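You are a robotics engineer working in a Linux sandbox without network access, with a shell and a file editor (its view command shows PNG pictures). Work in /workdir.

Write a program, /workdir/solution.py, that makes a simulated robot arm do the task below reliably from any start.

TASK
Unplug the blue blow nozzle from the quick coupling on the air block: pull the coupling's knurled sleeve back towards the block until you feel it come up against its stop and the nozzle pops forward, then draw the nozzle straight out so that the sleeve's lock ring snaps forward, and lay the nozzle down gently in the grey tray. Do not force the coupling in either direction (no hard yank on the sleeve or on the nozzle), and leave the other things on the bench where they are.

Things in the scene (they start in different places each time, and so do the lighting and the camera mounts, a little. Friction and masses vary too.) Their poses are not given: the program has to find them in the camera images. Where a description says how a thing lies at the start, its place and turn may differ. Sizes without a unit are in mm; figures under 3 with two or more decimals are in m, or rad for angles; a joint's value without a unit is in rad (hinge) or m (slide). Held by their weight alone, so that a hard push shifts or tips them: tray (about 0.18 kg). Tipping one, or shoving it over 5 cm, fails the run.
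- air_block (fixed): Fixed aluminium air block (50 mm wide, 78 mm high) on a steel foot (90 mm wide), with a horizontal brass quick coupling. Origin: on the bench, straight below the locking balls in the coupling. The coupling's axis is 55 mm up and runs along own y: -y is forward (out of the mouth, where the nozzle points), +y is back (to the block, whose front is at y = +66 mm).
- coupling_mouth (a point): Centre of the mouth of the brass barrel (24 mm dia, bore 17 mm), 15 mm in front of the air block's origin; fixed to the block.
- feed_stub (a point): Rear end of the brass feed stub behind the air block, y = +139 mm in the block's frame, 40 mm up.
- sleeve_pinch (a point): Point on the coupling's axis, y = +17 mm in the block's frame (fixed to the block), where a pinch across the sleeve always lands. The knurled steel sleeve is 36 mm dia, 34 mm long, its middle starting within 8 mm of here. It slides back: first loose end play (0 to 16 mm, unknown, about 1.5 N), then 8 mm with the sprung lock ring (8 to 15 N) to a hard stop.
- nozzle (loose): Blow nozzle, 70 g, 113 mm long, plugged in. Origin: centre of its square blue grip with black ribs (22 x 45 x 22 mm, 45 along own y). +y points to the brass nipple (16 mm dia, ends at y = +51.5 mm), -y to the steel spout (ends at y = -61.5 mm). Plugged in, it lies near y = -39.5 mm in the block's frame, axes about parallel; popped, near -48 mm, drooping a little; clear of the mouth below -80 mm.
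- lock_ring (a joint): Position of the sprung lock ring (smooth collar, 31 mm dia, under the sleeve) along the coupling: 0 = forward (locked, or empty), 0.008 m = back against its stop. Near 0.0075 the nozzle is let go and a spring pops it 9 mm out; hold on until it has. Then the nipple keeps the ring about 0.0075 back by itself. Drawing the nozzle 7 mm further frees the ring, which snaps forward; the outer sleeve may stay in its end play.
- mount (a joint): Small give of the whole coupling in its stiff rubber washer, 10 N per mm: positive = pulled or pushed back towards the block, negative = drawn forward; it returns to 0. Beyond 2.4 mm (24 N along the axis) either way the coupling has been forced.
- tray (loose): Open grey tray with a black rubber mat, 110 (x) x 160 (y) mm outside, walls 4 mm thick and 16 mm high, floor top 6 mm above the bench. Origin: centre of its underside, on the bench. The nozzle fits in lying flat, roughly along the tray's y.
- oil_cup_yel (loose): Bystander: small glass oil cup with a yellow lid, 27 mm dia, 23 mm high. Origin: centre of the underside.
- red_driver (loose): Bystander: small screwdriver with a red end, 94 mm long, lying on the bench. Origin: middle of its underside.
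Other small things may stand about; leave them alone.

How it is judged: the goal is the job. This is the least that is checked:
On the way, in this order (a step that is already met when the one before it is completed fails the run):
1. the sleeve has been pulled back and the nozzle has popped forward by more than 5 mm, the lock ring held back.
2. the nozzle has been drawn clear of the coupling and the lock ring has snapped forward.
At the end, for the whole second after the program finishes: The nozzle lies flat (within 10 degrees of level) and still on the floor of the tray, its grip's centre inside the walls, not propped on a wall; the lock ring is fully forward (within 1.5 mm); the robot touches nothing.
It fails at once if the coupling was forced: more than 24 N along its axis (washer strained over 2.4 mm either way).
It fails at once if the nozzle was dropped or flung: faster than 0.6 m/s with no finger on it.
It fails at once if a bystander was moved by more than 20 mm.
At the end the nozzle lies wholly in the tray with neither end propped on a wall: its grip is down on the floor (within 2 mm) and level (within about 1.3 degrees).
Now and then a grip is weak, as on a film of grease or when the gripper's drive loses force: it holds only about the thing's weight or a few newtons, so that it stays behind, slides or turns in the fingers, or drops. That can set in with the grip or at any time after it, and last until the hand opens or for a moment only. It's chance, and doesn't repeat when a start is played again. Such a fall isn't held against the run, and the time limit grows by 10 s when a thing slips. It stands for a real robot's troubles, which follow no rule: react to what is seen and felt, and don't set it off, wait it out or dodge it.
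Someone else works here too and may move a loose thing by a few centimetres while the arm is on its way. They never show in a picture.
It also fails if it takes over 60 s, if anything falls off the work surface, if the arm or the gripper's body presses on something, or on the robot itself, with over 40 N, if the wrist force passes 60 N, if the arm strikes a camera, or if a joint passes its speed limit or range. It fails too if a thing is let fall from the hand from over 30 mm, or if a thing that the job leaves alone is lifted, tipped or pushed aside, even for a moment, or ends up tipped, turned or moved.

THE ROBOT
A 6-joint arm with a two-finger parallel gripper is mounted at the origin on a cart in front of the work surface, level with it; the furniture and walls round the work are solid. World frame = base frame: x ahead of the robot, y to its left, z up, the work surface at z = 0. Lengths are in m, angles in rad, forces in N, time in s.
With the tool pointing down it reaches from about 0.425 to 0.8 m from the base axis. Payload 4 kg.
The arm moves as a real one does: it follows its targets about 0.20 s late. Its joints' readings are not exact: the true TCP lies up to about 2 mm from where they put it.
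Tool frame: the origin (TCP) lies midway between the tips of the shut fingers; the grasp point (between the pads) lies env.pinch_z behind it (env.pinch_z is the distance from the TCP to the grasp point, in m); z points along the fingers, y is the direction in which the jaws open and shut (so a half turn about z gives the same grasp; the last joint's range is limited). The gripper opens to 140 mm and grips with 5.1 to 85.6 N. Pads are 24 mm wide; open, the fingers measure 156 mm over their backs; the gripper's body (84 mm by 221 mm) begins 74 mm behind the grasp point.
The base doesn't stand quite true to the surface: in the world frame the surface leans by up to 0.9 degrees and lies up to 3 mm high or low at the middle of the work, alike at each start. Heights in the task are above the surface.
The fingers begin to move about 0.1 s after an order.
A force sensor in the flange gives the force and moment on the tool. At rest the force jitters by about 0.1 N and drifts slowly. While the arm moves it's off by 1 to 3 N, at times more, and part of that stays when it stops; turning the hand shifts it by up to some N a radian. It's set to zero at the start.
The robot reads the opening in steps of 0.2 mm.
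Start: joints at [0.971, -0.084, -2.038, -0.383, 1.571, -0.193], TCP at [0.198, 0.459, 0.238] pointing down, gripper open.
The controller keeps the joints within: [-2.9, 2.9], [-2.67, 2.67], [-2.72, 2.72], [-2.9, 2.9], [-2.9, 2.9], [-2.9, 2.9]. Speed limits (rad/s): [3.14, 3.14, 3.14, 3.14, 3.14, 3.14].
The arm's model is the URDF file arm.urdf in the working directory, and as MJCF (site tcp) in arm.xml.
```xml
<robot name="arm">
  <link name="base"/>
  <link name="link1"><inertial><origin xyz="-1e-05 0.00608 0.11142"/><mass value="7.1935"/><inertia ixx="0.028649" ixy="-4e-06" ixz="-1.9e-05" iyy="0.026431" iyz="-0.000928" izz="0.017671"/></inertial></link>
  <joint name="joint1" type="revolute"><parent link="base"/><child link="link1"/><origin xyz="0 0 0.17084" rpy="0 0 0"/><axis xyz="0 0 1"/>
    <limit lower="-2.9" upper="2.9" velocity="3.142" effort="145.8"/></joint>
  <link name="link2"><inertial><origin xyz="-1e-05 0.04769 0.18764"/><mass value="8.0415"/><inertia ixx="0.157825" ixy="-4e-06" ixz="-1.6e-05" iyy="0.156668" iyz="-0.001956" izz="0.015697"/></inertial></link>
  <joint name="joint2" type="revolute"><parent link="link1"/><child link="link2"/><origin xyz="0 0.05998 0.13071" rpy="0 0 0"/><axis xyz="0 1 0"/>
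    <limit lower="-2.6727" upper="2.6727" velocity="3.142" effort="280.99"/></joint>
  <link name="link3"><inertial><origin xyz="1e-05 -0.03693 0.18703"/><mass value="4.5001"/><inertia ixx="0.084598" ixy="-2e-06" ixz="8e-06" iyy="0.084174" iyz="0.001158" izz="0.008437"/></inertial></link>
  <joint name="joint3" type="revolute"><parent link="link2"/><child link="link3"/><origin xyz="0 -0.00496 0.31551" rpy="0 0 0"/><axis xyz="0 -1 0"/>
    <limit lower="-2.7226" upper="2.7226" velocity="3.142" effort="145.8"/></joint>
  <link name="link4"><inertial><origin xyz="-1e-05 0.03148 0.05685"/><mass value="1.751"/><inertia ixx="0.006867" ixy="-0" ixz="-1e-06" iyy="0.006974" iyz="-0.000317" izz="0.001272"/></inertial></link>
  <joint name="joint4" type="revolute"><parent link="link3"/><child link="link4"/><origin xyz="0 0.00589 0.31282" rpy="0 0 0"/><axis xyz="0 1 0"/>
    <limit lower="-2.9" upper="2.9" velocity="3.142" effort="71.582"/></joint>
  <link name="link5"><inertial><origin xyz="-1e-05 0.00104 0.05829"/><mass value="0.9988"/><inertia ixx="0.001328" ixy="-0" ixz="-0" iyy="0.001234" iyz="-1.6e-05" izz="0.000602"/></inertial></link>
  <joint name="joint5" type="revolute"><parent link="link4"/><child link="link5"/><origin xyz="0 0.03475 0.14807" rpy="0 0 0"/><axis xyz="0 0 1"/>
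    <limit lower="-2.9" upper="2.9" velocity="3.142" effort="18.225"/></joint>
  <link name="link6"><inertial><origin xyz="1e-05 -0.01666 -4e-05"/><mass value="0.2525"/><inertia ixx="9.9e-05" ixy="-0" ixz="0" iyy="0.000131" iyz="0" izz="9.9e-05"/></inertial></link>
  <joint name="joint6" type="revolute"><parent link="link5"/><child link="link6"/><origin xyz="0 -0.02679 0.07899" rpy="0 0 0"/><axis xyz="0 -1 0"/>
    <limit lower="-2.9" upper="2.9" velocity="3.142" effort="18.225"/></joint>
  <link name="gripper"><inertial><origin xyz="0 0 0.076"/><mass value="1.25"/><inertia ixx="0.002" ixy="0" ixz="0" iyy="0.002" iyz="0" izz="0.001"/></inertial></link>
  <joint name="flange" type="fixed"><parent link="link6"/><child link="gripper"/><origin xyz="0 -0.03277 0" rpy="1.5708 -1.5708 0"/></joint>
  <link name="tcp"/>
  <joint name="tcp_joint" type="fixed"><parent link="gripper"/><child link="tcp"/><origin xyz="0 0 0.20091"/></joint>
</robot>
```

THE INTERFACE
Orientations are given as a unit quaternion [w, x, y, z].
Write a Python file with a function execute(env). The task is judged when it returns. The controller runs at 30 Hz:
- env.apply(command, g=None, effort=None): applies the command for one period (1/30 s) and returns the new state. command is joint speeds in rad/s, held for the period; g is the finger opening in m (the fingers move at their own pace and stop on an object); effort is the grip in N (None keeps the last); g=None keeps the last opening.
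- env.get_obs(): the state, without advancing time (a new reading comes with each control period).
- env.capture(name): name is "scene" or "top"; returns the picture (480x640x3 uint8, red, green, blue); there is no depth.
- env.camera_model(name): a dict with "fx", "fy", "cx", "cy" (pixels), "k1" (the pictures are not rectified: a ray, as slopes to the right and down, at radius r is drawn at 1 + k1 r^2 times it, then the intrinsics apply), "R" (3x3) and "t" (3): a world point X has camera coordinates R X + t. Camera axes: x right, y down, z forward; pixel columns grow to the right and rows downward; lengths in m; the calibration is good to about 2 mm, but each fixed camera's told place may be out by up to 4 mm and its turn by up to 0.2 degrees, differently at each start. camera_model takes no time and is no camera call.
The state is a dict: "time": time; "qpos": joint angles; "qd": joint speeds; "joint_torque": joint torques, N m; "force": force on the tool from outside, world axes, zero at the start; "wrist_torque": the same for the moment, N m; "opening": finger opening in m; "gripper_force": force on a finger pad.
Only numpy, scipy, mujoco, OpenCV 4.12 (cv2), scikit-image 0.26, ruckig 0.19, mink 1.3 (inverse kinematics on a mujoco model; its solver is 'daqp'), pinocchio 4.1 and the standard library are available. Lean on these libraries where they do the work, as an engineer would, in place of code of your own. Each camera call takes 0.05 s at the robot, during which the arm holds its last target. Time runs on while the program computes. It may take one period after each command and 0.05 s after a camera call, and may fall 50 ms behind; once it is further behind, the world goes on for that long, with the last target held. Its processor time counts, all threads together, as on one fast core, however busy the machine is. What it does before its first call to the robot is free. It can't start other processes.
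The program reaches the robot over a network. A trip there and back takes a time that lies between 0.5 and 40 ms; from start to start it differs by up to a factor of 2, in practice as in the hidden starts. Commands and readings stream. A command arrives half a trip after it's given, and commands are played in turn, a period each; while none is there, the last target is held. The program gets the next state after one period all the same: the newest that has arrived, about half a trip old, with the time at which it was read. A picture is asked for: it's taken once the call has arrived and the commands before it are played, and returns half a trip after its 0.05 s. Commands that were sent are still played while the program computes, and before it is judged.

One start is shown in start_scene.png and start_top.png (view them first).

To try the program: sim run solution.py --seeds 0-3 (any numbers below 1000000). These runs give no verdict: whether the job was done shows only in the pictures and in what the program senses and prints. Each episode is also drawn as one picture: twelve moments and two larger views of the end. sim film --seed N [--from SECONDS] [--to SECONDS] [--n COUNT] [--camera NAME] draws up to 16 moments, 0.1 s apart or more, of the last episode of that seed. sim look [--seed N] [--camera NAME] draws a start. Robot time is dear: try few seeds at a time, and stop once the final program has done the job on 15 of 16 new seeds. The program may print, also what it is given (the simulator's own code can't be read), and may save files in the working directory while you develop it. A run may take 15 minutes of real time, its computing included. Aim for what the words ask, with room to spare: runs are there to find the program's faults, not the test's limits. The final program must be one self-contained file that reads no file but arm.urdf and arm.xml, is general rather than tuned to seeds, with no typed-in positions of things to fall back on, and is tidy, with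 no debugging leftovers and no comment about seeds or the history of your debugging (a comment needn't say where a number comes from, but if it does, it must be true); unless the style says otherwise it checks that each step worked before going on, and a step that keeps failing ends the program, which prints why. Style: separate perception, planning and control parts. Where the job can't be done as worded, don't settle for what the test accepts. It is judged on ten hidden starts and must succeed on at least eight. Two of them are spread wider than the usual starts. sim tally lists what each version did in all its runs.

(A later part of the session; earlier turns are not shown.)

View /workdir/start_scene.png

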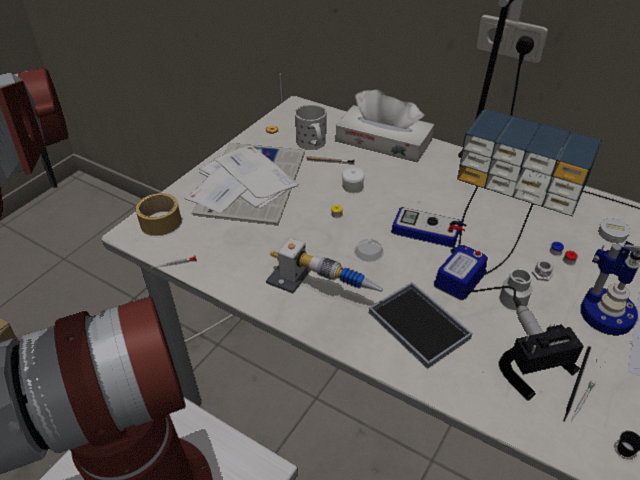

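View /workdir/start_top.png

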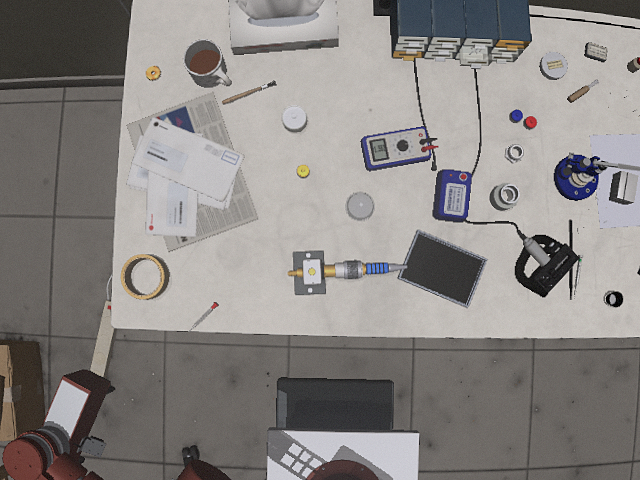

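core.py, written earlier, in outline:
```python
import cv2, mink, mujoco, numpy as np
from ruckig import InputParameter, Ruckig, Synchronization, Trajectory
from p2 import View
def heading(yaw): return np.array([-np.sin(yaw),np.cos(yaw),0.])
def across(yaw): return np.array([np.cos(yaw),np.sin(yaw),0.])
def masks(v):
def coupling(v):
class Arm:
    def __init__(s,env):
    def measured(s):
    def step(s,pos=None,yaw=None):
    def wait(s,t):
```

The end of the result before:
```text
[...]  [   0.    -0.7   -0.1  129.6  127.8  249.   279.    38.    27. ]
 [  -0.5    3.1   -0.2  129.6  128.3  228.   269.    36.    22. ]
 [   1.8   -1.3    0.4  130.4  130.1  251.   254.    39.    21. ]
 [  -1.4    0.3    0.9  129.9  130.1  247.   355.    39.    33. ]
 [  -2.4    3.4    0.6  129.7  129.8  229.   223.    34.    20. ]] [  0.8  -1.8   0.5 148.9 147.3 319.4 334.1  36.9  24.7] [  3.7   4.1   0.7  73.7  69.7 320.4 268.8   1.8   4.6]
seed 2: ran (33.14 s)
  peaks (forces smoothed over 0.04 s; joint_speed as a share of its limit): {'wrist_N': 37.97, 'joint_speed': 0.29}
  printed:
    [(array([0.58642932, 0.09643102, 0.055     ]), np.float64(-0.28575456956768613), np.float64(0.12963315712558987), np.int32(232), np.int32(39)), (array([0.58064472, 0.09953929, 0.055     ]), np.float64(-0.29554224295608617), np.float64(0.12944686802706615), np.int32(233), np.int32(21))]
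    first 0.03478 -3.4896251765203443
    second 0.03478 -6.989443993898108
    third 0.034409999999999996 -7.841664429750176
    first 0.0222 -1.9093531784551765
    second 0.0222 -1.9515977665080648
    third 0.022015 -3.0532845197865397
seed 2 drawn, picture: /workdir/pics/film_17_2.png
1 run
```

```bash
cd /workdir; python -c "import matplotlib" ; cat > tab.py <<'E'
import pickle,numpy as np,sys
from core import heading,across
D=pickle.load(open("data/x1.pkl","rb")); ax=heading(D['yaw']); lat=across(D['yaw']); M=np.array([lat,ax,[0,0,1]])
np.set_printoptions(precision=1,suppress=True,floatmode="fixed",sign=" ")
for i,l in enumerate(D['log']):
    if i%(10 if l['tag'] in("go",) else 4)==0: print(f"{l['time']:5.2f} {l['tag']:6s}",M@(l['cmd']-D['o'])*1e3,M@(l['meas']-l['cmd'])*1e3,"F",M@l['force'],"T",M@l['wrist_torque']*10,f"w {l['opening']*1e3:.1f} {l['gripper_force']:.1f}")
E
python tab.py
```

View /workdir/pics/film_17_2.png

```text
 0.13 go     [-473.0  234.1  191.6] [-0.0  0.0  0.0] F [ 0.0 -0.2 -0.2] T [-0.1  0.0 -0.0] w 140.4 0.0
 0.47 go     [-432.2  215.4  182.0] [-30.9  15.5  10.1] F [-0.6  0.8 -0.3] T [ 0.3  1.1 -0.0] w 90.6 0.0
 0.80 go     [-316.1  162.1  154.6] [-64.7  33.0  18.9] F [-0.8  0.1  1.7] T [ 0.0  0.3 -0.1] w 60.1 0.0
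 1.13 go     [-195.1  106.5  126.0] [-66.5  34.7  20.4] F [ 0.6 -0.9  1.6] T [ 0.0 -0.1 -0.1] w 59.9 0.0
 1.47 go     [-74.3  51.1  97.5] [-66.8  34.1  20.0] F [ 0.5  0.6 -1.6] T [-0.2  0.1  0.0] w 59.9 0.0
 1.80 go     [-2.7 18.2 80.6] [-31.0  15.6  10.4] F [ 1.0 -0.5 -0.5] T [-0.7 -1.0 -0.0] w 59.9 0.0
 2.13 go     [  0.0  17.0  76.2] [-0.5  1.5  7.6] F [-0.0  0.1  0.1] T [-0.3 -0.1  0.0] w 59.9 0.0
 2.47 go     [  0.0  17.0  44.1] [  1.9   1.1  21.8] F [ 0.1 -0.2 -0.4] T [-0.3  0.2  0.1] w 59.9 0.0
 2.80 go     [-0.0 17.0 10.8] [  2.3   0.7  22.4] F [-0.3 -0.1 -0.6] T [-0.2  0.1  0.0] w 59.9 0.0
 3.20 close  [-0.0 17.0  0.0] [ 2.2  0.6  5.5] F [ 0.2 -0.1  0.3] T [-0.2 -0.0  0.0] w 59.9 0.0
 3.33 close  [-0.0 17.0  0.0] [ 2.6  0.8  4.9] F [ 0.4  0.0  0.5] T [-0.2  0.1 -0.0] w 59.9 0.0
 3.47 close  [-0.0 17.0  0.0] [ 2.6  0.7  4.5] F [ 0.4 -0.1  0.4] T [-0.3  0.1 -0.0] w 59.9 0.0
 3.60 close  [-0.0 17.0  0.0] [ 2.4  0.7  4.2] F [ 0.5 -0.2  0.8] T [-0.3  0.1  0.0] w 59.9 0.0
 3.73 close  [-0.0 17.0  0.0] [ 2.3  0.7  4.0] F [ 0.5 -0.3  0.7] T [-0.2  0.2 -0.0] w 59.9 0.0
 3.87 close  [-0.0 17.0  0.0] [ 2.3  0.7  3.9] F [ 0.6 -0.3  0.8] T [-0.3  0.1  0.1] w 59.0 0.0
 4.00 close  [-0.0 17.0  0.0] [ 2.3  0.7  3.9] F [ 0.4 -0.0  0.8] T [-0.3  0.0 -0.0] w 56.1 0.0
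 4.13 close  [-0.0 17.0  0.0] [ 2.3  0.7  3.9] F [ 0.5 -0.0  0.8] T [-0.3  0.0  0.1] w 52.7 0.0
 4.27 close  [-0.0 17.0  0.0] [ 2.2  0.7  3.9] F [ 0.6 -0.1  0.8] T [-0.2  0.1 -0.0] w 49.6 0.0
 4.40 close  [-0.0 17.0  0.0] [ 2.2  0.7  3.9] F [ 0.5  0.0  0.6] T [-0.2  0.1  0.0] w 46.4 0.0
 4.53 close  [-0.0 17.0  0.0] [ 2.3  0.6  3.9] F [ 0.5  0.1  0.8] T [-0.3  0.1 -0.0] w 43.1 0.0
 4.67 close  [-0.0 17.0  0.0] [ 2.3  0.7  3.9] F [ 0.7 -0.1  0.8] T [-0.3  0.0  0.0] w 40.0 0.0
 4.80 close  [-0.0 17.0  0.0] [ 2.3  0.7  3.9] F [ 0.5 -0.1  1.0] T [-0.2  0.0 -0.0] w 36.8 0.0
 4.93 close  [-0.0 17.0  0.0] [ 1.9  0.9  3.7] F [-2.6 -1.0  3.6] T [-2.2  8.3  0.6] w 34.8 6.0
 5.07 close  [-0.0 17.0  0.0] [ 1.9  0.9  3.8] F [-3.0 -1.0  3.3] T [-2.0  8.4  0.7] w 34.8 6.0
 5.20 close  [-0.0 17.0  0.0] [ 1.9  0.9  3.7] F [-2.9 -0.5  3.3] T [-1.9  8.7  0.6] w 34.8 6.0
 5.33 close  [-0.0 17.0  0.0] [ 1.9  0.9  3.7] F [-2.9 -0.8  3.5] T [-1.8  8.8  0.6] w 34.8 6.0
 5.47 close  [  0.6  17.0   0.0] [ 1.3  0.9  3.7] F [-3.1 -0.7  3.9] T [-1.8  8.9  0.6] w 34.8 6.0
 5.60 close  [  0.6  17.0   0.0] [ 1.4  1.0  3.7] F [-4.6 -0.9  5.6] T [-2.5 12.3  0.6] w 34.8 6.0
 5.73 close  [  0.6  17.0   0.0] [ 1.4  1.1  3.6] F [-6.0 -1.5  6.7] T [-3.4 16.0  0.4] w 34.8 6.0
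 5.87 close  [  0.6  17.0   0.0] [ 1.5  1.2  3.6] F [-6.4 -1.7  6.9] T [-3.5 16.7  0.4] w 34.8 6.0
 6.00 close  [  0.6  17.0   0.0] [ 1.5  1.2  3.6] F [-6.3 -1.5  6.8] T [-3.5 16.8  0.3] w 34.8 6.0
 6.13 close  [  0.6  17.0   0.0] [ 1.5  1.2  3.6] F [-6.4 -1.5  6.9] T [-3.5 17.0  0.4] w 34.8 6.0
 6.27 close  [  0.6  17.0   0.0] [ 1.4  1.3  3.6] F [-6.9 -1.5  8.4] T [-4.2 20.2  0.1] w 34.4 39.9
 6.40 close  [  0.6  17.0   0.0] [ 1.4  1.3  3.6] F [-7.2 -1.8  8.1] T [-4.2 20.3 -0.0] w 34.4 40.0
 6.53 close  [  0.6  17.0   0.0] [ 1.4  1.3  3.6] F [-6.9 -1.6  8.1] T [-4.2 20.5  0.0] w 34.4 40.0
 6.67 close  [  0.6  17.0   0.0] [ 1.4  1.3  3.6] F [-7.4 -1.7  8.1] T [-4.2 20.6  0.0] w 34.4 39.9
 6.80 close  [  0.6  17.0   0.0] [ 1.4  1.3  3.6] F [-7.1 -1.6  8.0] T [-4.1 20.7  0.0] w 34.4 39.9
 7.03 pull   [  0.6  17.1   0.0] [ 1.4  1.1  3.6] F [-7.3 -1.5  8.1] T [-4.2 20.6  0.0] w 34.4 39.9
 7.17 pull   [  0.6  17.7   0.0] [ 1.4  0.6  3.6] F [-7.5 -1.7  8.0] T [-4.4 21.3  0.0] w 34.4 39.9
 7.30 pull   [  0.6  18.2   0.0] [ 1.5  0.2  3.6] F [-8.6 -1.8  9.2] T [-4.9 23.8 -0.2] w 34.4 39.9
 7.43 pull   [  0.6  18.7   0.0] [ 1.5  0.2  3.6] F [-8.7 -1.7  9.2] T [-4.7 24.0 -0.2] w 34.4 39.9
 7.57 pull   [  0.6  19.3   0.0] [ 1.5  0.2  3.6] F [-9.1 -1.6  9.1] T [-4.8 24.0 -0.1] w 34.4 39.9
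 7.70 pull   [  0.6  19.8   0.0] [ 1.4  0.2  3.6] F [-8.9 -1.5  8.6] T [-4.8 24.0 -0.2] w 34.4 39.9
 7.83 pull   [  0.6  20.3   0.0] [ 1.4  0.2  3.6] F [-8.8 -2.0  8.7] T [-4.8 24.1 -0.2] w 34.4 39.9
 7.97 pull   [  0.6  20.9   0.0] [ 1.4  0.2  3.6] F [-8.7 -1.9  9.0] T [-4.8 24.0 -0.3] w 34.4 39.9
 8.10 pull   [  0.6  21.4   0.0] [ 1.4  0.2  3.6] F [-8.6 -1.8  9.5] T [-4.7 24.1 -0.2] w 34.4 39.9
 8.23 pull   [  0.6  21.9   0.0] [ 1.4  0.2  3.6] F [-9.1 -1.7  9.2] T [-4.9 24.1 -0.3] w 34.4 39.9
 8.37 pull   [  0.6  22.5   0.0] [ 1.4  0.2  3.6] F [-9.1 -1.7  9.0] T [-4.9 24.2 -0.3] w 34.4 39.9
 8.50 pull   [  0.6  23.0   0.0] [ 1.4  0.2  3.6] F [-8.5 -1.8  8.8] T [-4.9 24.2 -0.3] w 34.4 39.9
 8.63 pull   [  0.6  23.5   0.0] [ 1.4  0.2  3.6] F [-8.8 -2.2  8.9] T [-4.8 24.2 -0.4] w 34.4 39.9
 8.77 pull   [  0.6  24.1   0.0] [ 1.5  0.2  3.6] F [-8.9 -2.1  8.5] T [-4.9 24.3 -0.4] w 34.4 39.9
 8.90 pull   [  0.6  24.6   0.0] [ 1.4  0.2  3.7] F [-8.4 -1.7  8.7] T [-4.9 24.2 -0.3] w 34.4 39.9
 9.03 pull   [  0.6  25.1   0.0] [ 1.4  0.2  3.6] F [-9.0 -1.8  8.6] T [-4.9 24.3 -0.4] w 34.4 39.9
 9.17 pull   [  0.6  25.7   0.0] [ 1.4  0.2  3.6] F [-8.7 -2.1  8.9] T [-4.9 24.3 -0.5] w 34.4 39.9
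 9.30 pull   [  0.6  26.2   0.0] [ 1.4  0.2  3.7] F [-8.8 -2.1  8.7] T [-4.9 24.4 -0.4] w 34.4 39.9
 9.43 pull   [  0.6  26.7   0.0] [ 1.4  0.2  3.6] F [-8.9 -1.4  9.3] T [-4.9 24.4 -0.4] w 34.4 39.9
 9.57 pull   [  0.6  27.3   0.0] [ 1.4  0.2  3.6] F [-8.9 -2.0  9.3] T [-4.9 24.3 -0.6] w 34.4 39.9
 9.70 pull   [  0.6  27.8   0.0] [ 1.4  0.3  3.7] F [-8.9 -1.9  9.3] T [-5.0 24.3 -0.5] w 34.4 39.9
 9.83 pull   [  0.6  28.3   0.0] [ 1.4  0.3  3.7] F [-9.0 -1.8  9.2] T [-5.0 24.4 -0.5] w 34.4 39.9
 9.97 pull   [  0.6  28.9   0.0] [ 1.4  0.3  3.6] F [-9.1 -2.1  9.1] T [-5.0 24.4 -0.6] w 34.4 39.9
10.10 pull   [  0.6  29.4   0.0] [ 1.4  0.3  3.7] F [-9.0 -1.8  8.7] T [-5.0 24.4 -0.6] w 34.4 39.9
10.23 pull   [  0.6  29.9   0.0] [ 1.4 -0.0  3.6] F [-9.7 -3.2  9.7] T [-7.7 26.2 -0.6] w 34.4 39.9
10.37 pull   [  0.6  30.5   0.0] [ 1.5 -0.4  3.5] F [-10.4  -4.1  10.7] T [-10.2  28.4  -0.7] w 34.4 39.9
10.50 pull   [  0.6  31.0   0.0] [ 1.5 -0.7  3.5] F [-11.3  -5.0  11.5] T [-12.5  30.5  -0.8] w 34.4 39.9
10.63 pull   [  0.6  31.3   0.0] [ 1.5 -0.9  3.4] F [-12.2  -6.0  11.9] T [-14.8  32.8  -1.0] w 34.4 39.9
10.77 pull   [  0.6  31.6   0.0] [ 1.6 -1.0  3.4] F [-12.4  -6.7  13.1] T [-16.3  34.3  -1.0] w 34.4 39.9
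10.90 pull   [  0.6  31.9   0.0] [ 1.6 -1.2  3.4] F [-12.9  -7.1  13.7] T [-17.6  35.6  -1.1] w 34.4 39.9
11.03 pull   [  0.6  32.1   0.0] [ 1.6 -1.3  3.3] F [-13.1  -7.9  13.9] T [-18.8  36.7  -1.2] w 34.4 39.9
11.17 pull   [  0.6  32.4   0.0] [ 1.6 -1.5  3.3] F [-13.9  -8.1  14.7] T [-20.0  37.9  -1.1] w 34.4 40.0
11.30 pull   [  0.6  32.7   0.0] [ 1.6 -1.7  3.3] F [-14.3  -8.5  15.3] T [-21.2  39.0  -1.2] w 34.4 40.0
11.43 pull   [  0.6  32.9   0.0] [ 1.7 -1.9  3.2] F [-14.8  -8.8  15.8] T [-22.3  39.9  -1.3] w 34.4 40.0
11.57 pull   [  0.6  33.2   0.0] [ 1.7 -2.0  3.2] F [-15.3  -9.8  15.9] T [-23.5  41.1  -1.4] w 34.4 40.1
11.70 pull   [  0.6  33.5   0.0] [ 1.7 -2.1  3.2] F [-15.4  -9.9  16.3] T [-24.1  41.8  -1.5] w 34.4 40.1
11.83 pull   [  0.6  33.7   0.0] [ 1.7 -2.2  3.2] F [-15.2 -10.1  16.8] T [-24.5  42.1  -1.4] w 34.4 40.1
11.97 pull   [  0.6  34.0   0.0] [ 1.7 -2.3  3.2] F [-15.5 -10.0  17.0] T [-24.9  42.6  -1.4] w 34.4 40.1
12.10 pull   [  0.6  34.3   0.0] [ 1.7 -2.3  3.2] F [-15.4 -10.2  17.0] T [-25.2  42.9  -1.4] w 34.4 40.1
12.23 pull   [  0.6  34.5   0.0] [ 1.7 -2.4  3.2] F [-15.3 -10.3  17.2] T [-25.4  43.1  -1.4] w 34.4 40.1
12.37 pull   [  0.6  34.8   0.0] [ 1.7 -2.3  3.2] F [-15.7 -10.2  16.9] T [-25.4  43.2  -1.4] w 34.4 40.1
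12.50 pull   [  0.6  35.1   0.0] [ 1.7 -2.3  3.2] F [-15.3 -10.4  16.5] T [-25.0  42.8  -1.4] w 34.4 40.1
12.63 pull   [  0.6  35.3   0.0] [ 1.7 -2.2  3.2] F [-15.3 -10.3  16.6] T [-24.7  42.4  -1.4] w 34.4 40.1
12.77 pull   [  0.6  35.6   0.0] [ 1.7 -2.2  3.2] F [-15.3  -9.7  16.6] T [-24.4  42.1  -1.4] w 34.4 40.1
12.90 pull   [  0.6  35.9   0.0] [ 1.7 -2.2  3.2] F [-15.5  -9.7  16.5] T [-24.3  42.0  -1.4] w 34.4 40.1
13.03 pull   [  0.6  36.1   0.0] [ 1.7 -2.2  3.2] F [-15.3  -9.7  16.3] T [-24.4  42.1  -1.5] w 34.4 40.1
13.17 pull   [  0.6  36.4   0.0] [ 1.7 -2.2  3.2] F [-15.5 -10.0  17.0] T [-24.7  42.3  -1.5] w 34.4 40.1
13.30 pull   [  0.6  36.7   0.0] [ 1.7 -2.3  3.2] F [-16.0 -10.0  17.0] T [-25.1  42.6  -1.4] w 34.4 40.1
13.43 pull   [  0.6  36.9   0.0] [ 1.7 -2.3  3.2] F [-16.0 -10.4  16.9] T [-25.3  42.8  -1.5] w 34.4 40.1
13.57 pull   [  0.6  37.2   0.0] [ 1.7 -2.3  3.2] F [-16.5 -10.3  17.1] T [-25.6  43.0  -1.5] w 34.4 40.1
13.70 pull   [  0.6  37.5   0.0] [ 1.7 -2.4  3.2] F [-16.0 -10.4  17.0] T [-25.9  43.4  -1.4] w 34.4 40.1
13.83 pull   [  0.6  37.7   0.0] [ 1.7 -2.4  3.2] F [-16.0 -10.4  17.3] T [-26.2  43.7  -1.4] w 34.4 40.1
13.97 pull   [  0.6  38.0   0.0] [ 1.7 -2.4  3.2] F [-15.9 -10.3  17.3] T [-26.3  43.6  -1.5] w 34.4 40.1
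14.10 pull   [  0.6  38.3   0.0] [ 1.7 -2.4  3.2] F [-15.8 -10.4  17.1] T [-26.5  43.8  -1.5] w 34.4 40.1
14.23 pull   [  0.6  38.5   0.0] [ 1.7 -2.5  3.2] F [-16.1 -10.3  17.3] T [-26.6  44.1  -1.5] w 34.4 40.1
14.37 pull   [  0.6  38.8   0.0] [ 1.7 -2.4  3.2] F [-15.9  -9.9  16.9] T [-26.1  43.5  -1.5] w 34.4 40.1
14.50 pull   [  0.6  39.1   0.0] [ 1.7 -2.2  3.2] F [-15.4  -9.7  16.4] T [-24.8  42.3  -1.4] w 34.4 40.1
14.63 pull   [  0.6  39.3   0.0] [ 1.7 -2.3  3.2] F [-15.6  -9.7  17.0] T [-25.5  42.9  -1.4] w 34.4 40.1
14.77 pull   [  0.6  39.6   0.0] [ 1.7 -2.4  3.1] F [-15.9 -10.1  17.1] T [-26.6  43.9  -1.4] w 34.4 40.1
14.90 pull   [  0.6  39.9   0.0] [ 1.7 -2.5  3.1] F [-16.4 -10.5  17.6] T [-27.5  44.7  -1.5] w 34.4 40.1
15.03 pull   [  0.6  40.1   0.0] [ 1.7 -2.6  3.1] F [-16.6 -11.0  17.8] T [-28.1  45.0  -1.5] w 34.4 40.1
15.17 pull   [  0.6  40.4   0.0] [ 1.7 -2.8  3.1] F [-17.4 -11.0  18.0] T [-29.0  46.0  -1.5] w 34.4 40.1
15.30 pull   [  0.6  40.7   0.0] [ 1.7 -2.9  3.1] F [-17.4 -11.3  18.4] T [-29.7  46.8  -1.6] w 34.4 40.1
15.43 pull   [  0.6  40.9   0.0] [ 1.8 -3.0  3.1] F [-17.7 -11.8  19.1] T [-30.6  47.6  -1.6] w 34.4 40.1
15.57 pull   [  0.6  41.2   0.0] [ 1.7 -3.1  3.0] F [-18.2 -11.7  19.6] T [-31.2  48.4  -1.8] w 34.4 40.1
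15.70 pull   [  0.6  41.5   0.0] [ 1.8 -3.2  3.0] F [-18.2 -12.4  19.8] T [-32.1  49.1  -1.7] w 34.4 40.1
15.83 pull   [  0.6  41.7   0.0] [ 1.8 -3.3  3.0] F [-18.6 -12.6  20.1] T [-32.7  49.7  -1.8] w 34.4 40.1
15.97 pull   [  0.6  42.0   0.0] [ 1.8 -3.4  3.0] F [-18.7 -13.0  20.2] T [-33.4  50.4  -1.8] w 34.4 40.1
16.10 pull   [  0.6  42.3   0.0] [ 1.8 -3.5  3.0] F [-18.9 -13.0  20.3] T [-33.4  49.8  -1.6] w 34.4 40.1
16.23 pull   [  0.6  42.5   0.0] [ 1.8 -3.6  3.0] F [-18.7 -13.5  20.6] T [-33.9  50.7  -1.7] w 34.4 40.1
16.37 pull   [  0.6  42.8   0.0] [ 1.8 -3.6  2.9] F [-18.9 -13.7  20.7] T [-34.4  51.1  -1.7] w 34.4 40.1
16.50 pull   [  0.6  43.1   0.0] [ 1.8 -3.7  2.9] F [-18.7 -13.8  20.6] T [-34.8  51.5  -1.7] w 34.4 40.1
16.63 pull   [  0.6  43.3   0.0] [ 1.8 -3.7  2.9] F [-19.6 -13.8  21.0] T [-35.2  52.0  -1.8] w 34.4 40.1
16.77 pull   [  0.6  43.6   0.0] [ 1.8 -3.8  2.9] F [-19.3 -14.2  20.9] T [-35.6  52.4  -1.8] w 34.4 40.1
16.90 pull   [  0.6  43.9   0.0] [ 1.9 -3.9  2.9] F [-19.6 -14.7  21.3] T [-36.0  52.7  -1.9] w 34.4 40.1
17.03 pull   [  0.6  44.1   0.0] [ 1.9 -3.9  2.9] F [-19.5 -14.9  20.6] T [-36.4  53.3  -1.9] w 34.4 40.2
17.17 pull   [  0.6  44.4   0.0] [ 1.9 -4.0  2.9] F [-20.3 -15.2  21.5] T [-37.4  54.0  -2.0] w 34.4 40.2
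17.30 pull   [  0.6  44.7   0.0] [ 1.9 -4.2  2.8] F [-20.5 -15.5  21.7] T [-38.3  54.8  -2.0] w 34.4 40.2
17.43 pull   [  0.6  44.9   0.0] [ 1.9 -4.4  2.8] F [-20.9 -16.2  22.2] T [-39.5  56.0  -2.0] w 34.4 40.2
17.57 pull   [  0.6  45.2   0.0] [ 1.9 -4.6  2.8] F [-21.2 -16.5  22.4] T [-40.7  57.1  -2.0] w 34.4 40.2
17.70 pull   [  0.6  45.5   0.0] [ 1.9 -4.7  2.7] F [-21.1 -16.9  22.2] T [-41.0  56.9  -2.0] w 34.4 40.2
17.83 pull   [  0.6  45.7   0.0] [ 2.0 -4.9  2.7] F [-21.6 -17.2  23.0] T [-42.4  58.2  -1.9] w 34.4 40.2
17.97 hold   [  0.6  45.9   0.0] [ 2.0 -5.0  2.7] F [-21.8 -17.9  23.4] T [-43.6  59.3  -2.1] w 34.4 40.2
18.10 hold   [  0.6  45.9   0.0] [ 2.0 -4.9  2.7] F [-22.4 -18.1  23.9] T [-44.4  60.1  -2.1] w 34.4 40.2
18.23 hold   [  0.6  45.9   0.0] [ 2.0 -4.9  2.7] F [-22.4 -18.3  24.3] T [-44.7  60.5  -2.1] w 34.4 40.2
18.37 hold   [  0.6  45.9   0.0] [ 2.0 -4.9  2.6] F [-22.4 -18.2  24.5] T [-44.7  60.6  -2.1] w 34.4 40.2
18.50 hold   [  0.6  45.9   0.0] [ 2.0 -4.9  2.6] F [-22.8 -18.0  24.2] T [-44.8  60.5  -2.2] w 34.4 40.2
18.63 hold   [  0.6  45.9   0.0] [ 2.0 -4.9  2.6] F [-22.4 -18.1  24.2] T [-44.8  60.5  -2.1] w 34.4 40.2
18.77 hold   [  0.6  45.9   0.0] [ 2.0 -4.9  2.7] F [-22.3 -18.3  24.3] T [-44.7  60.6  -2.1] w 34.4 40.2
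18.90 hold   [  0.6  45.9   0.0] [ 2.0 -4.9  2.6] F [-22.6 -18.2  24.2] T [-44.8  60.6  -2.1] w 34.4 40.2
19.13 relax  [  0.6  45.6   0.0] [ 2.0 -4.5  2.7] F [-22.6 -18.0  24.3] T [-44.8  60.6  -2.1] w 34.4 40.2
19.27 relax  [  0.6  44.9   0.0] [ 2.0 -3.8  2.6] F [-22.6 -18.3  24.3] T [-44.8  60.6  -2.1] w 34.4 40.2
19.40 relax  [  0.6  44.2   0.0] [ 2.0 -3.2  2.6] F [-22.3 -18.1  24.7] T [-44.5  60.2  -2.2] w 34.4 40.2
19.53 relax  [  0.6  43.9   0.0] [ 2.0 -3.1  2.6] F [-22.1 -16.8  25.5] T [-42.0  59.8  -2.3] w 34.4 40.3
19.67 relax  [  0.6  43.9   0.0] [ 2.0 -3.2  2.7] F [-21.9 -16.3  25.2] T [-40.3  58.6  -2.3] w 34.4 40.2
19.80 relax  [  0.6  43.9   0.0] [ 1.9 -3.2  2.7] F [-21.9 -16.0  25.0] T [-39.9  58.1  -2.2] w 34.4 40.2
19.93 relax  [  0.6  43.9   0.0] [ 1.9 -3.2  2.7] F [-21.6 -16.1  24.7] T [-39.7  58.0  -2.3] w 34.4 40.2
20.07 relax  [  0.6  43.9   0.0] [ 1.5 -0.3  2.3] F [ 0.6 -0.6 -1.0] T [-0.6 -0.4 -0.1] w 42.0 0.0
20.20 relax  [  0.6  43.9   0.0] [ 2.4 -0.1  3.2] F [ 0.6 -0.3 -0.1] T [-0.7 -0.6  0.0] w 55.1 0.0
20.33 relax  [  0.6  43.9   0.0] [ 2.2  0.3  3.3] F [ 0.4 -0.3  0.3] T [-0.2  0.1 -0.0] w 55.9 0.0
20.47 relax  [  0.6  43.9   0.0] [ 2.0  0.5  3.2] F [-0.1  0.5 -0.2] T [ 0.2  0.3 -0.0] w 56.1 0.0
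20.60 shift  [  0.6  43.1   0.0] [ 2.2  1.2  3.4] F [ 0.3  0.1 -0.3] T [-0.2  0.2 -0.1] w 56.1 0.0
20.73 shift  [  0.6  34.2   0.3] [ 2.6  9.6  3.9] F [-0.1  0.3 -0.4] T [ 0.2 -0.0 -0.0] w 56.1 0.0
20.87 shift  [  0.6  20.4   0.8] [  2.5  17.3   3.8] F [ 0.3 -0.3 -0.2] T [ 0.1  0.2  0.1] w 56.1 0.0
21.00 shift  [ 0.6  6.5  1.2] [  2.5  19.3   3.5] F [ 0.4  0.7  0.5] T [-0.2  0.1  0.1] w 56.1 0.0
21.13 shift  [ 0.6 -7.4  1.7] [  2.6  19.7   3.5] F [-0.1 -0.4 -0.0] T [-0.2  0.1  0.0] w 56.1 0.0
21.27 shift  [  0.6 -21.3   2.1] [  2.6  19.9   3.4] F [-0.4  0.8 -0.2] T [-0.2  0.2  0.1] w 56.1 0.0
21.40 shift  [  0.6 -35.2   2.6] [  2.6  19.9   3.4] F [-0.1  0.1 -0.8] T [-0.2  0.1 -0.0] w 56.1 0.0
21.53 shift  [  0.6 -46.1   2.9] [  2.6  17.0   3.4] F [ 0.3  0.3 -0.1] T [-0.3  0.3  0.1] w 56.1 0.0
21.67 shift  [  0.6 -48.0   3.0] [ 2.6  7.4  3.7] F [-0.4 -0.3  0.8] T [-0.8  0.0  0.1] w 56.1 0.0
21.80 shift  [  0.6 -48.0   3.0] [ 2.5  2.5  3.8] F [ 0.3 -0.3 -0.3] T [-0.5  0.2  0.0] w 53.5 0.0
21.93 shift  [  0.6 -48.0   3.0] [ 2.3  1.3  3.8] F [ 0.6 -0.4 -0.1] T [-0.2  0.2 -0.1] w 41.1 0.0
22.18 close2 [  0.6 -48.0   3.0] [ 2.2  0.8  3.7] F [ 0.7  0.0  0.2] T [-0.2  0.2  0.0] w 40.0 0.0
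22.31 close2 [  0.6 -48.0   3.0] [ 2.3  0.6  3.8] F [ 0.6  0.2  0.0] T [-0.2  0.2  0.1] w 40.0 0.0
22.44 close2 [  0.6 -48.0   3.0] [ 2.3  0.5  3.7] F [ 0.5 -0.5 -0.1] T [-0.2  0.2  0.0] w 40.0 0.0
22.57 close2 [  0.6 -48.0   3.0] [ 2.3  0.5  3.7] F [ 0.4 -0.2 -0.1] T [-0.2  0.1  0.0] w 40.0 0.0
22.71 close2 [  0.6 -48.0   3.0] [ 2.3  0.5  3.7] F [ 0.3 -0.2  0.0] T [-0.3  0.2 -0.0] w 40.0 0.0
22.84 close2 [  0.6 -48.0   3.0] [ 2.3  0.5  3.7] F [ 0.5 -0.3 -0.2] T [-0.3  0.2 -0.1] w 39.6 0.0
22.98 close2 [  0.6 -48.0   3.0] [ 2.3  0.5  3.7] F [ 0.6 -0.1  0.3] T [-0.2  0.2 -0.0] w 36.8 0.0
23.11 close2 [  0.6 -48.0   3.0] [ 2.3  0.5  3.8] F [ 0.5 -0.5 -0.0] T [-0.2  0.2 -0.1] w 33.7 0.0
23.24 close2 [  0.6 -48.0   3.0] [ 2.3  0.5  3.7] F [ 0.3 -0.2 -0.1] T [-0.2  0.2 -0.1] w 30.3 0.0
23.38 close2 [  0.6 -48.0   3.0] [ 2.3  0.5  3.8] F [ 0.5 -0.2  0.1] T [-0.2  0.2 -0.0] w 27.2 0.0
23.51 close2 [  0.6 -48.0   3.0] [ 2.3  0.5  3.8] F [ 0.3 -0.1 -0.0] T [-0.2  0.2 -0.1] w 24.0 0.0
23.64 close2 [  0.6 -48.0   3.0] [ 2.0  0.4  3.5] F [-1.3 -0.6  0.7] T [-1.5  4.2  0.8] w 22.2 6.0
23.77 close2 [  0.6 -48.0   3.0] [ 2.0  0.4  3.5] F [-1.3 -0.4  1.0] T [-1.7  4.1  0.7] w 22.2 6.0
23.91 close2 [  0.6 -48.0   3.0] [ 2.0  0.4  3.5] F [-1.5 -0.6  1.0] T [-1.6  4.1  0.8] w 22.2 6.0
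24.04 close2 [  0.6 -48.0   3.0] [ 2.0  0.4  3.5] F [-1.6 -0.7  1.0] T [-1.6  4.1  0.7] w 22.2 6.0
24.18 close2 [  0.5 -48.0   3.0] [ 2.1  0.4  3.5] F [-1.1 -0.6  0.9] T [-1.6  4.1  0.7] w 22.2 6.0
24.31 close2 [  0.5 -48.0   3.0] [ 2.1  0.4  3.5] F [-1.2 -0.8  0.6] T [-1.5  3.6  0.6] w 22.2 6.0
24.44 close2 [  0.5 -48.0   3.0] [ 2.1  0.4  3.6] F [-1.1 -0.7  0.7] T [-1.5  3.7  0.7] w 22.2 6.0
24.57 close2 [  0.5 -48.0   3.0] [ 2.1  0.4  3.6] F [-1.2 -0.7  0.8] T [-1.6  4.0  0.7] w 22.2 6.0
24.71 close2 [  0.5 -48.0   3.0] [ 2.1  0.4  3.6] F [-1.7 -0.9  0.8] T [-1.7  4.2  0.7] w 22.2 6.0
24.84 close2 [  0.5 -48.0   3.0] [ 2.1  0.4  3.6] F [-1.6 -0.7  0.6] T [-1.7  4.4  0.8] w 22.2 6.0
24.98 close2 [  0.5 -48.0   3.0] [ 2.1  0.4  3.6] F [-2.5 -1.1  1.4] T [-2.2  6.6  1.3] w 22.0 24.8
25.11 close2 [  0.5 -48.0   3.0] [ 2.1  0.4  3.6] F [-2.3 -0.9  1.0] T [-2.1  6.1  1.1] w 21.8 24.8
25.24 close2 [  0.5 -48.0   3.0] [ 2.1  0.4  3.6] F [-2.2 -0.9  1.2] T [-2.1  6.2  1.2] w 22.0 24.8
25.38 close2 [  0.5 -48.0   3.0] [ 2.1  0.4  3.6] F [-2.5 -1.0  0.9] T [-2.1  6.4  1.2] w 22.0 24.8
25.51 close2 [  0.5 -48.0   3.0] [ 2.1  0.4  3.6] F [-2.7 -1.0  1.2] T [-2.1  6.4  1.2] w 22.0 24.8
25.74 draw   [  0.5 -48.4   3.0] [ 2.1  0.8  3.6] F [-2.6 -1.0  1.3] T [-2.1  6.5  1.3] w 22.0 24.8
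25.88 draw   [  0.5 -49.8   3.0] [ 2.1  2.2  3.6] F [-3.0 -0.8  0.6] T [-1.2  7.5  1.4] w 22.0 24.8
26.01 draw   [  0.5 -51.3   3.0] [ 2.1  3.3  3.7] F [-2.6  2.0 -0.8] T [ 3.4  6.9  1.5] w 22.0 24.8
26.14 draw   [  0.5 -52.8   3.0] [ 2.0  4.2  3.8] F [-1.4  4.5 -2.2] T [ 9.2  3.9  0.8] w 21.8 24.8
26.27 draw   [  0.5 -54.2   3.0] [ 2.1  3.8  3.8] F [-2.0  4.4 -2.5] T [ 9.5  4.2  0.9] w 21.8 24.8
26.41 draw   [  0.5 -55.7   3.0] [ 2.3  1.9  3.7] F [-2.3  0.7 -1.3] T [-2.1  5.4  1.0] w 21.8 24.8
26.54 draw   [  0.5 -57.2   3.0] [ 2.5  1.3  3.6] F [-2.0  0.6 -2.3] T [ 1.2  5.1  1.0] w 22.0 24.8
26.68 draw   [  0.5 -58.6   3.0] [ 2.5  1.6  3.6] F [-1.4  0.5 -2.2] T [ 0.6  3.9  0.8] w 21.8 24.8
26.81 draw   [  0.5 -60.1   3.0] [ 2.4  2.0  3.7] F [-1.8  0.2 -1.7] T [ 0.5  3.6  0.8] w 21.8 24.8
26.94 draw   [  0.5 -61.6   3.0] [ 2.4  2.2  3.7] F [-1.7  0.6 -2.4] T [ 0.5  3.5  0.7] w 21.8 24.8
27.07 draw   [  0.5 -63.0   3.0] [ 2.4  2.3  3.7] F [-1.4  0.8 -2.5] T [ 0.4  3.3  0.7] w 21.8 24.8
27.21 draw   [  0.5 -64.5   3.0] [ 2.4  2.4  3.8] F [-0.9  0.9 -2.6] T [ 0.4  3.3  0.7] w 21.8 24.8
27.34 draw   [  0.5 -66.0   3.0] [ 2.4  2.4  3.7] F [-1.5  0.8 -2.5] T [ 0.4  3.1  0.7] w 21.8 24.8
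27.48 draw   [  0.5 -67.4   3.0] [ 2.4  2.4  3.8] F [-0.9  0.5 -2.5] T [ 0.4  2.9  0.6] w 21.8 24.8
27.61 draw   [  0.5 -68.9   3.0] [ 2.5  2.3  3.9] F [-0.6 -0.1 -1.7] T [ 0.1  0.9 -0.2] w 21.8 24.8
27.74 draw   [  0.5 -70.4   3.0] [ 3.3  2.2  4.7] F [ 0.2  1.1 -0.3] T [-0.1  0.1  0.1] w 21.8 24.8
27.88 draw   [  0.5 -71.8   3.0] [ 2.7  2.2  4.0] F [ 0.0 -0.2 -0.6] T [-0.3  0.1  0.0] w 21.8 24.8
28.01 draw   [  0.5 -73.3   3.0] [ 2.5  2.3  3.9] F [ 0.6  0.5 -0.8] T [-0.2  0.1  0.1] w 21.8 24.8
28.14 draw   [  0.5 -74.8   3.0] [ 2.4  2.4  3.8] F [ 0.3  0.4 -0.6] T [-0.2  0.2  0.2] w 21.8 24.8
28.27 draw   [  0.5 -76.2   3.0] [ 2.4  2.4  3.8] F [ 0.2 -0.2 -0.4] T [-0.2  0.1 -0.0] w 21.8 24.8
28.41 draw   [  0.5 -77.7   3.0] [ 2.3  2.4  3.7] F [ 0.2  0.4 -0.5] T [-0.3  0.1 -0.0] w 21.8 24.8
28.54 draw   [  0.5 -79.2   3.0] [ 2.3  2.4  3.7] F [ 0.6  0.4 -0.7] T [-0.1  0.2 -0.0] w 21.8 24.8
28.68 draw   [  0.5 -80.6   3.0] [ 2.3  2.4  3.7] F [ 0.9  0.0 -0.3] T [-0.2  0.1  0.0] w 21.8 24.8
28.81 draw   [  0.5 -82.1   3.0] [ 2.3  2.4  3.7] F [ 0.9  0.3 -0.2] T [-0.3  0.1  0.1] w 21.8 24.8
28.94 draw   [  0.5 -83.6   3.0] [ 2.3  2.4  3.7] F [-0.1  0.5 -0.7] T [-0.3  0.2  0.0] w 21.8 24.8
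29.07 draw   [  0.5 -85.0   3.0] [ 2.3  2.4  3.7] F [ 0.5  0.0 -0.8] T [-0.2  0.2  0.0] w 21.8 24.8
29.21 draw   [  0.5 -86.5   3.0] [ 2.3  2.4  3.7] F [ 0.2 -0.5 -0.4] T [-0.2  0.2 -0.1] w 21.8 24.8
29.34 draw   [  0.5 -88.0   3.0] [ 2.3  2.3  3.7] F [ 0.2  0.3 -0.8] T [-0.2  0.2  0.0] w 21.8 24.8
29.48 draw   [  0.5 -89.4   3.0] [ 2.3  2.3  3.7] F [ 0.3  0.4 -0.3] T [-0.2  0.0 -0.0] w 21.8 24.8
29.61 draw   [  0.5 -90.9   3.0] [ 2.3  2.3  3.7] F [ 0.1  0.2 -0.6] T [-0.2  0.2  0.0] w 21.8 24.8
29.74 draw   [  0.5 -92.4   3.0] [ 2.3  2.3  3.7] F [-0.1  0.3 -0.6] T [-0.2  0.1  0.0] w 21.8 24.8
29.88 draw   [  0.5 -93.8   3.0] [ 2.3  2.3  3.7] F [-0.1 -0.5 -0.7] T [-0.3  0.1  0.0] w 21.8 24.8
30.01 draw   [  0.5 -95.3   3.0] [ 2.3  2.3  3.7] F [-0.1  0.1 -0.7] T [-0.3  0.1  0.0] w 21.8 24.8
30.14 draw   [  0.5 -95.7   3.0] [ 2.3  1.2  3.7] F [ 0.1  0.4 -0.7] T [-0.4  0.1  0.1] w 21.8 24.8
30.27 draw   [  0.5 -95.7   3.0] [ 2.4  0.5  3.7] F [ 0.0  0.1 -0.6] T [-0.3  0.2  0.1] w 21.8 24.8
30.41 draw   [  0.5 -95.7   3.0] [ 2.3  0.3  3.7] F [-0.1  0.4 -0.4] T [-0.2  0.2  0.1] w 21.8 24.8
30.54 draw   [  0.5 -95.7   3.0] [ 2.3  0.3  3.7] F [ 0.1  0.3 -0.9] T [-0.2  0.1  0.0] w 21.8 24.8
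30.77 lift   [  0.5 -95.7   5.0] [ 2.3  0.3  1.7] F [-0.1  0.3 -0.7] T [-0.2  0.1  0.1] w 21.8 24.8
30.91 lift   [  0.5 -95.7  15.7] [ 2.2  0.2 -7.4] F [ 0.6 -0.3 -1.2] T [-0.2  0.0 -0.0] w 21.8 24.8
31.04 lift   [  0.5 -95.7  28.4] [  1.4   0.1 -12.9] F [-0.1  0.2 -1.9] T [-0.3  0.3 -0.0] w 21.8 24.8
31.18 lift   [  0.5 -95.7  32.9] [ 2.6  0.3 -5.2] F [-0.0 -0.5 -0.4] T [-0.1  0.1  0.1] w 21.8 24.8
31.31 lift   [  0.5 -95.7  33.0] [ 2.8  0.3  1.7] F [ 0.6 -0.2  0.1] T [-0.1  0.1 -0.0] w 21.8 24.8
31.44 lift   [  0.5 -95.7  33.0] [ 2.0  0.2  2.7] F [ 0.6  0.3 -0.9] T [-0.2  0.2  0.1] w 21.8 24.8
31.57 lift   [  0.5 -95.7  33.0] [ 1.9  0.2  3.0] F [ 0.3 -0.0 -1.3] T [-0.2  0.3  0.1] w 21.8 24.8
31.71 lift   [  0.5 -95.7  33.0] [ 2.0  0.2  3.3] F [ 0.4  0.2 -0.8] T [-0.1  0.3  0.0] w 21.8 24.8
Traceback (most recent call last):
  File "<string>", line 1, in <module>
    import matplotlib
ModuleNotFoundError: No module named 'matplotlib'
```

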